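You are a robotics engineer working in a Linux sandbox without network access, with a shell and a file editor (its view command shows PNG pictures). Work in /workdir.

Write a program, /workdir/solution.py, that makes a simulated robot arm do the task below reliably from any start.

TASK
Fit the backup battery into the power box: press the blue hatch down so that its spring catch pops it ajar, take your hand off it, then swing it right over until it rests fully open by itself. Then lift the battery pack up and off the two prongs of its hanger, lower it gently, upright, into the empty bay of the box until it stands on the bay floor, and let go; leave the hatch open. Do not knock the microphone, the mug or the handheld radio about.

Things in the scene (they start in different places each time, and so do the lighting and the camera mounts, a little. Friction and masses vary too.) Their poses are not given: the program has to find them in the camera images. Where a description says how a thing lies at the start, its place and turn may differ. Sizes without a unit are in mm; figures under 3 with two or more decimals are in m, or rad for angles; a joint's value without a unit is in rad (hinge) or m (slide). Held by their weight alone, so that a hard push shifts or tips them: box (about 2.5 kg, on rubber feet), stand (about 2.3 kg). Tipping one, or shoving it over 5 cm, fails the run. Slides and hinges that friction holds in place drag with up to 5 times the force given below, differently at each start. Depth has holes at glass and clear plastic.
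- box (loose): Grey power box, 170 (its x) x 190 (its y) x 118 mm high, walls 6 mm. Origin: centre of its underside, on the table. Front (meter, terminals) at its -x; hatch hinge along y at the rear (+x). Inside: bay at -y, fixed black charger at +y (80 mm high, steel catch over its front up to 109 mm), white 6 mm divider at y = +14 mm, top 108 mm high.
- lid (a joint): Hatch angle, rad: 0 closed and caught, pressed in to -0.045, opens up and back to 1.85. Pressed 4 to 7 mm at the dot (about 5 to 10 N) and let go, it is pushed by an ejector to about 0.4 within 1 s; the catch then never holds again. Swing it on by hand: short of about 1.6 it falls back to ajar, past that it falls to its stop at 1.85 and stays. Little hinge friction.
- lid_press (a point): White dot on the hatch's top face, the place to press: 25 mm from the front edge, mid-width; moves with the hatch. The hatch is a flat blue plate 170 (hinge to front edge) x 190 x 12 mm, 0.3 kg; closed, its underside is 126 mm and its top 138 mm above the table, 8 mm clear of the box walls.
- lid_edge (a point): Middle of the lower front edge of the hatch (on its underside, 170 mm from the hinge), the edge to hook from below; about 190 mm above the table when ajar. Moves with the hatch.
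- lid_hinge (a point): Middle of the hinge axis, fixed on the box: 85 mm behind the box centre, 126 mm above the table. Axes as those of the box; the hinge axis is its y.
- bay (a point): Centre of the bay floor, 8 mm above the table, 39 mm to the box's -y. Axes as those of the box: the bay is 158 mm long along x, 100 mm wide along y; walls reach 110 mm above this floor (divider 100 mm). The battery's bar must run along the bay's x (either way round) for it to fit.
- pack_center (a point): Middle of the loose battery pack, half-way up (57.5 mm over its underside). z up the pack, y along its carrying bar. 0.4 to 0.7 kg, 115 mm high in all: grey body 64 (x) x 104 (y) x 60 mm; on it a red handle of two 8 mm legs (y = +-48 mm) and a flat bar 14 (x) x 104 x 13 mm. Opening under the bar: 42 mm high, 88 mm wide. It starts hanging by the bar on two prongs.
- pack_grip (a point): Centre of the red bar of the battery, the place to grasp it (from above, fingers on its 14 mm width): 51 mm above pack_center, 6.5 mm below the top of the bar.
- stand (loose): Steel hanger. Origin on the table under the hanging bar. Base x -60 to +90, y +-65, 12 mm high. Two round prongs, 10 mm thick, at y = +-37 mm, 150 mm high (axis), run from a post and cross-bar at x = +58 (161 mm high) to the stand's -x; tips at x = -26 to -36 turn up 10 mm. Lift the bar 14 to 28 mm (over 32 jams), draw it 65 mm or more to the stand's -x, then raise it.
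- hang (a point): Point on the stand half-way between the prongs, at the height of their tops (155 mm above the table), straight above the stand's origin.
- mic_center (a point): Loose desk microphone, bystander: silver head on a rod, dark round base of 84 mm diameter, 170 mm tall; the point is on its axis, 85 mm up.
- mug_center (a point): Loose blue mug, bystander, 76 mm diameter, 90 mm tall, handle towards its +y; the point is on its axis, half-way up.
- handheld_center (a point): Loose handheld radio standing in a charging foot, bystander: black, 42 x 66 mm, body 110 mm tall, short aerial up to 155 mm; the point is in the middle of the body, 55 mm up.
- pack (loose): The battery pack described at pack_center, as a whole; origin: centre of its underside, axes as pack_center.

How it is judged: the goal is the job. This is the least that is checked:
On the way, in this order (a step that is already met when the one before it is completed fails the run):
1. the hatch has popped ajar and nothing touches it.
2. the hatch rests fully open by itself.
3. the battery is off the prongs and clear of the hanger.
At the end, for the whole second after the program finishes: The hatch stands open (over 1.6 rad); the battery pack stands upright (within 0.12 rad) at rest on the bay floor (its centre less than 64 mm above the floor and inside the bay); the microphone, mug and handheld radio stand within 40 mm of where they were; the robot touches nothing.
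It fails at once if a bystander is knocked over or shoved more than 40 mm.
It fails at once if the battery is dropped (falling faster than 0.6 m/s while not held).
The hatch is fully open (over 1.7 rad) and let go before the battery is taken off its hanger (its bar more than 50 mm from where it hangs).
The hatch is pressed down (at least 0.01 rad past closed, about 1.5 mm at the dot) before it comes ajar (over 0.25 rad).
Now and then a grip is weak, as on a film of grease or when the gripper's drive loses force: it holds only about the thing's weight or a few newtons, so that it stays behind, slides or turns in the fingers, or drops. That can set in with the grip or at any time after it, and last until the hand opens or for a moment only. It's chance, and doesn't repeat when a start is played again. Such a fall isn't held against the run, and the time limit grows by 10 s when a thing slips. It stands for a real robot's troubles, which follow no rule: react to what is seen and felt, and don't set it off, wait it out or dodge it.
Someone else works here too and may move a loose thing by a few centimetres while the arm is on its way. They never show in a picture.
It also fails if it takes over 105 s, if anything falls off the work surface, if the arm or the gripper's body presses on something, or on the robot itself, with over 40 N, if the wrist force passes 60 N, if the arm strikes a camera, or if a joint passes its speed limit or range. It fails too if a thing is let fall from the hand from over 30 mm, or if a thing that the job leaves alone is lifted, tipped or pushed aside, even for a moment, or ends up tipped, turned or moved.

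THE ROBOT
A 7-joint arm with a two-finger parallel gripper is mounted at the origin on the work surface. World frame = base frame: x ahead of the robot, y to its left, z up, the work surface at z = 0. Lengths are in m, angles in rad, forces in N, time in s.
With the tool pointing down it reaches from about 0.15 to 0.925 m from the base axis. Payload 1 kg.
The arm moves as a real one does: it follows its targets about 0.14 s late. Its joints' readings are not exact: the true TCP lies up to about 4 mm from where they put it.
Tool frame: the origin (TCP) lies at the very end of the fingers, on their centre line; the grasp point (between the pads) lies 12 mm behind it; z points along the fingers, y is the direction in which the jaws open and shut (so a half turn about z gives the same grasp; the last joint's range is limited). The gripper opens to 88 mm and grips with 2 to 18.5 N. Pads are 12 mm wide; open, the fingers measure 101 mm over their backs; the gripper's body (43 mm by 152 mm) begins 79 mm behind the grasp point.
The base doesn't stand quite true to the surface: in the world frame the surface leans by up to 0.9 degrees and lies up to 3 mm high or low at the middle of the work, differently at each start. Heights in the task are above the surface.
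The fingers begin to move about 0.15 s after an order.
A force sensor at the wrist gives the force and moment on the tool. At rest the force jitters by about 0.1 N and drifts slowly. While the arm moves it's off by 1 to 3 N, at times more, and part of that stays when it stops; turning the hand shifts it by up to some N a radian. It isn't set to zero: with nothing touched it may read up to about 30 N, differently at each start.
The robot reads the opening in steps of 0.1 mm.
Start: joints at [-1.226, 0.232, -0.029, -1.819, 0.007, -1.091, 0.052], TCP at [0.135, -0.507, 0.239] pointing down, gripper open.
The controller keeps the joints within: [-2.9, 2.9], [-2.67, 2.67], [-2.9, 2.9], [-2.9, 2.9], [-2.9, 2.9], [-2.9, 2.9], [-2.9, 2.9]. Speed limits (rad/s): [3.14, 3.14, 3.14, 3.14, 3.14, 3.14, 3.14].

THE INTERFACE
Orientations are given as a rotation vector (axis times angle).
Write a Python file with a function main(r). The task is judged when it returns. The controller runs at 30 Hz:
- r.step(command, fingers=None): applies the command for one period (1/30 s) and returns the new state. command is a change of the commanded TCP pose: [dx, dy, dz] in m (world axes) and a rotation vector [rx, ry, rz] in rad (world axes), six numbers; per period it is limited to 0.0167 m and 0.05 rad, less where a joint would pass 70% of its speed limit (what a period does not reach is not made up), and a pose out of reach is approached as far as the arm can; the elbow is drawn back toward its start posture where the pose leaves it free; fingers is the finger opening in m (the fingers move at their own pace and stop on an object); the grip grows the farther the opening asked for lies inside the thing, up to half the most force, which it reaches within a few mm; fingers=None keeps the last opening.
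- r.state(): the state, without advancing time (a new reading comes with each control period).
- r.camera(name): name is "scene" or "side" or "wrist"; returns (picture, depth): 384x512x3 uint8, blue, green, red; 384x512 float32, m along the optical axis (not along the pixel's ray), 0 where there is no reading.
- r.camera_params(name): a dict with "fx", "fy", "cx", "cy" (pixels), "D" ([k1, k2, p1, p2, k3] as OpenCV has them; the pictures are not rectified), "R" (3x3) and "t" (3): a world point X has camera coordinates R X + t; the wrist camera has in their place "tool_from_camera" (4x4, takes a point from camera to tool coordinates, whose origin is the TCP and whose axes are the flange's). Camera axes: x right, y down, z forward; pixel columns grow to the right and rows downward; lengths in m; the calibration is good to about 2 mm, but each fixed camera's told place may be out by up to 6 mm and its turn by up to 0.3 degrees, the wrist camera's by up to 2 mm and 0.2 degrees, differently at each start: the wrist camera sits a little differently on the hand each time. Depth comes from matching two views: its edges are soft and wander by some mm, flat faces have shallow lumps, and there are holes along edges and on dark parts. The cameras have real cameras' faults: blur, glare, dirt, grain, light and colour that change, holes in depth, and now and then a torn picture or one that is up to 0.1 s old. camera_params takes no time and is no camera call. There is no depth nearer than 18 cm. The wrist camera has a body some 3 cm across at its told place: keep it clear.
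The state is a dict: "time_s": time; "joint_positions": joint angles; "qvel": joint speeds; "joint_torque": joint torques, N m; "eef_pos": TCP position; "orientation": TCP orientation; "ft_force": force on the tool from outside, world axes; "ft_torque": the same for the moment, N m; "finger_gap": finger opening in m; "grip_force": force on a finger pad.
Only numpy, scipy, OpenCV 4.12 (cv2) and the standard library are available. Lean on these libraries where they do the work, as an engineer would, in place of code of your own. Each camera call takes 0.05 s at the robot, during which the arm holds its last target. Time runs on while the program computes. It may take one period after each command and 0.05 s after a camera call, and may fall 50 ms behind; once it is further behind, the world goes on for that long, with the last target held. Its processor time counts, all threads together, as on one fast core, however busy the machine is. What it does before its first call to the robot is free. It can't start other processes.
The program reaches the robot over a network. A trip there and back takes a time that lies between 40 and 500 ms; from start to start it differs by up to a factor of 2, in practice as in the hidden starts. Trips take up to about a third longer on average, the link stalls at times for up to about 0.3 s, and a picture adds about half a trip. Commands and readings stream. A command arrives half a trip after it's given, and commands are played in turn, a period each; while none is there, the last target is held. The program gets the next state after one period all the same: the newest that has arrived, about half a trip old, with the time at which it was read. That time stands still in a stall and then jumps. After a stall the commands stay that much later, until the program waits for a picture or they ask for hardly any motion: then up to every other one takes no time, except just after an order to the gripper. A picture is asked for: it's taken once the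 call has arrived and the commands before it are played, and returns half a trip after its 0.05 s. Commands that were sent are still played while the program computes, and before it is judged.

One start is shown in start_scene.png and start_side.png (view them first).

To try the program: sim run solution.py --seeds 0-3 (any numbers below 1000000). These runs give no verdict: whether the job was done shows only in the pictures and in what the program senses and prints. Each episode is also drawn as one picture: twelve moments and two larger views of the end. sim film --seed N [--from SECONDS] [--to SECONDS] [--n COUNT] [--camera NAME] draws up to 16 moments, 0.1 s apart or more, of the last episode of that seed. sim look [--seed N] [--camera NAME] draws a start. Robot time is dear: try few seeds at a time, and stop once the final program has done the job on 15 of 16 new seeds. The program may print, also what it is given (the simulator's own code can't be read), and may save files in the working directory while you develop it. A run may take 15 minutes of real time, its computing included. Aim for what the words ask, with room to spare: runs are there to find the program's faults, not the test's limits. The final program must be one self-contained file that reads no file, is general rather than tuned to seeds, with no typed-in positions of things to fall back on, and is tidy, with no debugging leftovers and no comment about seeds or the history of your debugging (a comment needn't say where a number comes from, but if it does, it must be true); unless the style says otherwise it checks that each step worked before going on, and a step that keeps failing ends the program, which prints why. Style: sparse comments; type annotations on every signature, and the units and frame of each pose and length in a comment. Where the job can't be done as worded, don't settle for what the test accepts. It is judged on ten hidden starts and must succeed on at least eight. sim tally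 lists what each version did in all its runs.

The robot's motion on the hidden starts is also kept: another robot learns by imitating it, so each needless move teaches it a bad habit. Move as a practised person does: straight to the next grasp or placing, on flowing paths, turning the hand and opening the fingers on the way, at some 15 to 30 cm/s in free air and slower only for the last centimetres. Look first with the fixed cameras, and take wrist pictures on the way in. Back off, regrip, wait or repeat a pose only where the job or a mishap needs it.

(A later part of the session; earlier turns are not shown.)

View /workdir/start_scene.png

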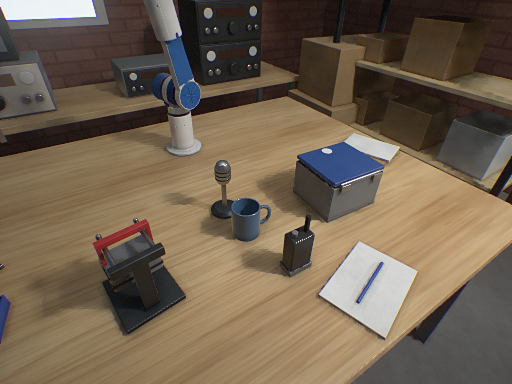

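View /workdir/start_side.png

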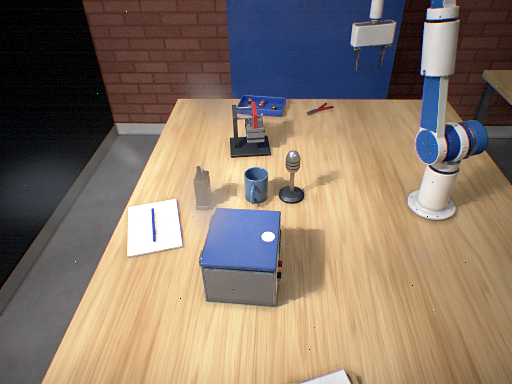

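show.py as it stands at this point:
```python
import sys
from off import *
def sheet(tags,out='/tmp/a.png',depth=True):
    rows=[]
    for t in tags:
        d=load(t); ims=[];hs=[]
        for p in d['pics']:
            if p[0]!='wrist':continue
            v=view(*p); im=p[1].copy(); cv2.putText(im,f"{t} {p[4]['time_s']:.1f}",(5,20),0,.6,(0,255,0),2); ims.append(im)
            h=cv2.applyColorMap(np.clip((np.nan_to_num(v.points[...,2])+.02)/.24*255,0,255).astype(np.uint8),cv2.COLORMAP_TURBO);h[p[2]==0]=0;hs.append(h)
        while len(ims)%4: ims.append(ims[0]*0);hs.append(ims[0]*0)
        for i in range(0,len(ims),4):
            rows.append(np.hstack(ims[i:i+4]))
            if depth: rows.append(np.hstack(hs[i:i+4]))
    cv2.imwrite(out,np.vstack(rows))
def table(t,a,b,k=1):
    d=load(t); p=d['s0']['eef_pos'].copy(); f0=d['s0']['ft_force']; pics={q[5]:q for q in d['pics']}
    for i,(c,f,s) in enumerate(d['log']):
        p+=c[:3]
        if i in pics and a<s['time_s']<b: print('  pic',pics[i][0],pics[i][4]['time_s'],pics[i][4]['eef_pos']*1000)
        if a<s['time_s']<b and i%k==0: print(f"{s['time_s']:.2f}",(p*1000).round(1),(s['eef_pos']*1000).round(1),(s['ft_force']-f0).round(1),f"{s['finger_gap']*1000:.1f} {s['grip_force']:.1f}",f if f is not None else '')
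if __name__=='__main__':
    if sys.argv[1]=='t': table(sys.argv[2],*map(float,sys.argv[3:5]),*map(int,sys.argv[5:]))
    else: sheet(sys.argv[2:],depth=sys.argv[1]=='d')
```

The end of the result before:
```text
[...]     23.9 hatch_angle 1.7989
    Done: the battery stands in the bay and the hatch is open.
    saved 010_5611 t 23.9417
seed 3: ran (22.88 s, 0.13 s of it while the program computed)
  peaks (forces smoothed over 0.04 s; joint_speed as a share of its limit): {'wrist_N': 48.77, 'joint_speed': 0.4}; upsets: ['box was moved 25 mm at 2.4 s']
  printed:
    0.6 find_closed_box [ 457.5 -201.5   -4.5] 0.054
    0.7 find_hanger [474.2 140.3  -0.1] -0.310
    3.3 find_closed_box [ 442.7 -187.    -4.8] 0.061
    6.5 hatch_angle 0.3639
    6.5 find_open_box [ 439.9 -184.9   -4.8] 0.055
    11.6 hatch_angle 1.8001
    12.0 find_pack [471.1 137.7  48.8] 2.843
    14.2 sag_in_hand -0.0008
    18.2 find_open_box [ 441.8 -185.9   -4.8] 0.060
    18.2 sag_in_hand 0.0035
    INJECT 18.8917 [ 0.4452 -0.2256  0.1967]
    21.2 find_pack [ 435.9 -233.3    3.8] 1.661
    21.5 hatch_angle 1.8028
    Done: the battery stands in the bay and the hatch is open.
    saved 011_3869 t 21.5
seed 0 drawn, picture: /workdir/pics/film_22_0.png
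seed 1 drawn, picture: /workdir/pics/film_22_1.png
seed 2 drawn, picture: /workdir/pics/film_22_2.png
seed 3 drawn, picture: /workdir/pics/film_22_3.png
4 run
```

```bash
cd /workdir; python3 show.py d 013 012; python3 show.py t 011 18.7 20.3 1; python3 show.py t 010 14.3 16 3
```

View /tmp/a.png

View /workdir/pics/film_22_1.png

```text
18.73 [ 444.1 -224.9  172.9] [ 441.8 -225.5  222.4] [-1.7  0.7 -5.7] 13.9 9.2 
18.76 [ 444.1 -224.9  167.3] [ 443.8 -225.8  218.2] [-1.8 -0.1 -5.6] 13.9 9.2 
18.79 [ 444.1 -224.9  161.6] [ 445.  -225.9  213.4] [-1.   0.3 -5.1] 13.9 9.2 
18.82 [ 444.1 -224.9  156.2] [ 445.5 -225.8  208.1] [-1.9 -0.3 -5.1] 13.9 9.2 
18.86 [ 444.1 -224.9  151.1] [ 445.5 -225.7  202.5] [-2.4  0.8 -5.5] 13.9 9.2 
18.89 [ 444.1 -224.9  146.5] [ 445.2 -225.6  196.7] [-1.6  0.2 -5.7] 13.9 9.2 
18.93 [ 444.1 -224.9  142.4] [ 445.  -225.6  190.9] [-1.7  0.  -5.3] 13.9 9.2 0.016
18.96 [ 444.1 -224.9  138.6] [ 444.9 -225.5  185.2] [-1.5  0.7 -5. ] 13.9 9.2 
18.99 [ 444.1 -224.9  135.2] [ 444.9 -225.6  179.6] [-2.   0.4 -5.8] 13.9 9.2 
19.02 [ 444.1 -224.9  131.8] [ 444.9 -225.6  173.9] [-1.9 -0.2 -5.3] 13.9 9.2 
19.06 [ 444.1 -224.9  128.5] [ 445.  -225.6  168.3] [-1.7 -0.  -5.4] 13.9 9.2 
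19.09 [ 444.1 -224.9  125.2] [ 445.  -225.6  162.9] [-2.4 -0.3 -6.5] 13.9 9.2 
19.12 [ 444.1 -224.9  121.8] [ 445.  -225.6  157.6] [-2.  -0.3 -6.3] 13.9 9.2 
19.16 [ 444.1 -224.9  118.5] [ 444.9 -225.5  152.6] [-1.4  0.1 -6.9] 13.9 9.2 0.0
19.19 [ 444.1 -224.9  115.4] [ 444.8 -225.5  147.9] [-2.4 -0.3 -6. ] 13.9 9.2 
19.23 [ 444.1 -224.9  112.7] [ 444.7 -225.5  143.7] [-2.8 -0.5 -2. ] 14.1 0.0 
19.26 [ 444.1 -224.9  110.4] [ 445.2 -225.9  140.4] [-2.2 -0.2  0.2] 15.1 0.0 
19.29 [ 444.1 -224.9  108.5] [ 445.9 -226.3  137.4] [-1.7 -0.3 -0.3] 15.5 0.0 
19.32 [ 444.1 -224.9  107.1] [ 446.3 -226.6  134.3] [-1.9 -0.3 -0.2] 15.7 0.0 
19.36 [ 444.1 -224.9  105.9] [ 446.4 -226.6  131.1] [-2.4 -0.9  0.1] 15.8 0.0 
19.39 [ 444.1 -224.9  104.9] [ 446.2 -226.6  127.6] [-1.9 -0.5 -0.6] 15.9 0.0 
19.43 [ 444.1 -224.9  104. ] [ 446.  -226.4  124.1] [-2.8 -0.5  0. ] 15.9 0.0 
19.46 [ 444.1 -224.9  103.2] [ 445.6 -226.2  120.7] [-2.2  0.  -0.7] 15.7 0.0 
19.49 [ 444.1 -224.9  102.6] [ 445.3 -226.   117.5] [-1.8 -0.4 -0.6] 12.9 0.0 
19.52 [ 444.1 -224.9  102.1] [ 445.2 -225.7  115.4] [-5.1  3.  24. ] 10.0 14.6 
19.56 [ 444.6 -225.3  108.8] [ 445.4 -225.9  115.2] [-10.1   6.4  32.8] 10.0 18.8 
19.59 [ 445.2 -225.7  115.4] [ 445.6 -226.1  115.1] [-13.1   8.4  37.3] 10.0 20.8 
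19.62 [ 445.2 -225.7  115.4] [ 446.5 -226.8  115.1] [-12.1   7.2  38.1] 10.0 21.3 0.05
19.65 [ 445.2 -225.7  115.4] [ 447.2 -227.5  115.1] [-11.8   7.2  40.4] 10.0 22.2 
19.69 [ 445.2 -225.7  115.4] [ 447.8 -228.   115. ] [-13.6   8.6  45.4] 10.0 24.8 
19.73 [ 445.2 -225.7  115.4] [ 448.2 -228.3  114.9] [-14.4   8.7  47.2] 10.0 25.6 
19.76 [ 445.2 -225.7  115.4] [ 448.7 -228.7  114.9] [-13.4   8.1  47.4] 10.0 25.8 
19.79 [ 445.2 -225.7  115.4] [ 448.6 -228.7  115. ] [-11.5   6.7  37.5] 10.0 21.0 
19.82 [ 445.2 -225.7  115.4] [ 448.5 -228.5  115.3] [-6.2  2.7 17. ] 9.8 11.2 
19.86 [ 445.2 -225.7  115.4] [ 448.4 -228.2  115.7] [-2.9  1.2  9.1] 9.3 7.4 
19.89 [ 445.2 -225.7  115.4] [ 448.3 -228.   116.1] [-1.8  0.1  8.5] 7.9 7.1 
19.93 [ 445.2 -225.7  115.4] [ 448.2 -227.5  116.5] [-2.1  1.3  8. ] 5.8 3.8 
19.96 [ 445.2 -225.7  115.4] [ 448.1 -226.6  116.6] [-2.4  3.2  7.4] 8.6 3.7 
19.99 [ 445.2 -225.7  115.4] [ 448.1 -225.8  116.8] [-2.5  4.2 11. ] 13.1 5.6 
20.02 [ 445.2 -225.7  115.4] [ 448.2 -225.5  117.1] [-3.5  4.4 13.6] 18.4 6.7 
20.06 [ 445.2 -225.7  115.4] [ 448.4 -225.6  117.5] [-4.   4.1 14.3] 24.2 7.2 
20.09 [ 445.2 -225.7  116. ] [ 448.5 -226.1  118. ] [-4.   3.3 14.5] 30.3 7.3 0.05
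20.12 [ 445.2 -225.7  116.7] [ 448.6 -226.6  118.4] [-3.8  2.5 14.2] 36.4 7.2 
20.16 [ 445.2 -225.7  117.9] [ 448.7 -227.1  118.6] [-3.5  1.8 13.7] 42.5 6.9 
20.19 [ 445.2 -225.7  119.9] [ 448.7 -227.5  118.8] [-3.   1.4 13.2] 46.2 6.5 
20.23 [ 445.2 -225.7  122.5] [ 448.7 -227.6  118.8] [-3.   1.7 13.1] 48.1 6.4 
20.26 [ 445.2 -225.7  126. ] [ 448.7 -227.8  118.9] [-3.2  1.3 12.9] 49.1 6.3 
20.29 [ 445.2 -225.7  130.2] [ 448.8 -227.8  118.9] [-3.5  1.7 12.5] 49.5 6.2 
14.35 [ 460.3 -148.1  149.7] [ 460.6 -145.2  171.5] [-0.6 -1.5 -0.3] 50.0 0.0 
14.45 [ 460.3 -148.1  147.5] [ 460.  -148.5  162.2] [-0.5 -0.9 -0. ] 50.0 0.0 
14.55 [ 460.3 -148.1  147.3] [ 460.  -148.7  154.9] [-1.  -0.6 -0.6] 50.0 0.0 0.0138
14.65 [ 460.3 -148.1  147.3] [ 460.1 -148.4  149.8] [-0.4 -0.5  0.2] 50.0 0.0 
14.75 [ 460.3 -148.1  147.3] [ 460.3 -148.3  148. ] [-0.1 -0.9  0. ] 50.0 0.0 
14.85 [ 460.3 -148.1  147.3] [ 460.4 -148.4  147.3] [-0.5 -0.7 -0.3] 48.7 0.0 
14.95 [ 460.3 -148.1  147.3] [ 460.4 -148.4  146.9] [-0.5 -0.6 -0.1] 34.1 0.0 
15.05 [ 460.3 -148.1  147.3] [ 460.7 -148.5  147.2] [ 0.8 -0.8 -0.8] 18.0 0.0 
15.15 [ 460.3 -148.1  148.5] [ 461.  -148.4  147.4] [ 0.4 -0.5 -0.9] 14.3 9.2 
15.25 [ 460.3 -148.1  153.6] [ 460.7 -148.4  147.5] [ 0.7 -0.6 -1.6] 13.9 9.2 
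15.35 [ 460.3 -148.1  161.3] [ 460.5 -148.4  147.5] [ 0.2 -0.4 -3.4] 13.9 9.2 
15.45 [ 460.3 -148.1  166.8] [ 458.3 -147.9  148.3] [-0.8 -0.6 -5.2] 13.9 9.2 
15.55 [ 460.3 -148.1  168.3] [ 457.  -147.7  153. ] [-0.9 -0.5 -5.6] 13.9 9.2 
15.65 [ 460.3 -148.1  168.3] [ 458.5 -148.2  161. ] [-0.  -0.5 -5. ] 13.9 9.2 
  pic wrist 15.9333 [ 460.0653 -148.4401  168.4439]
```

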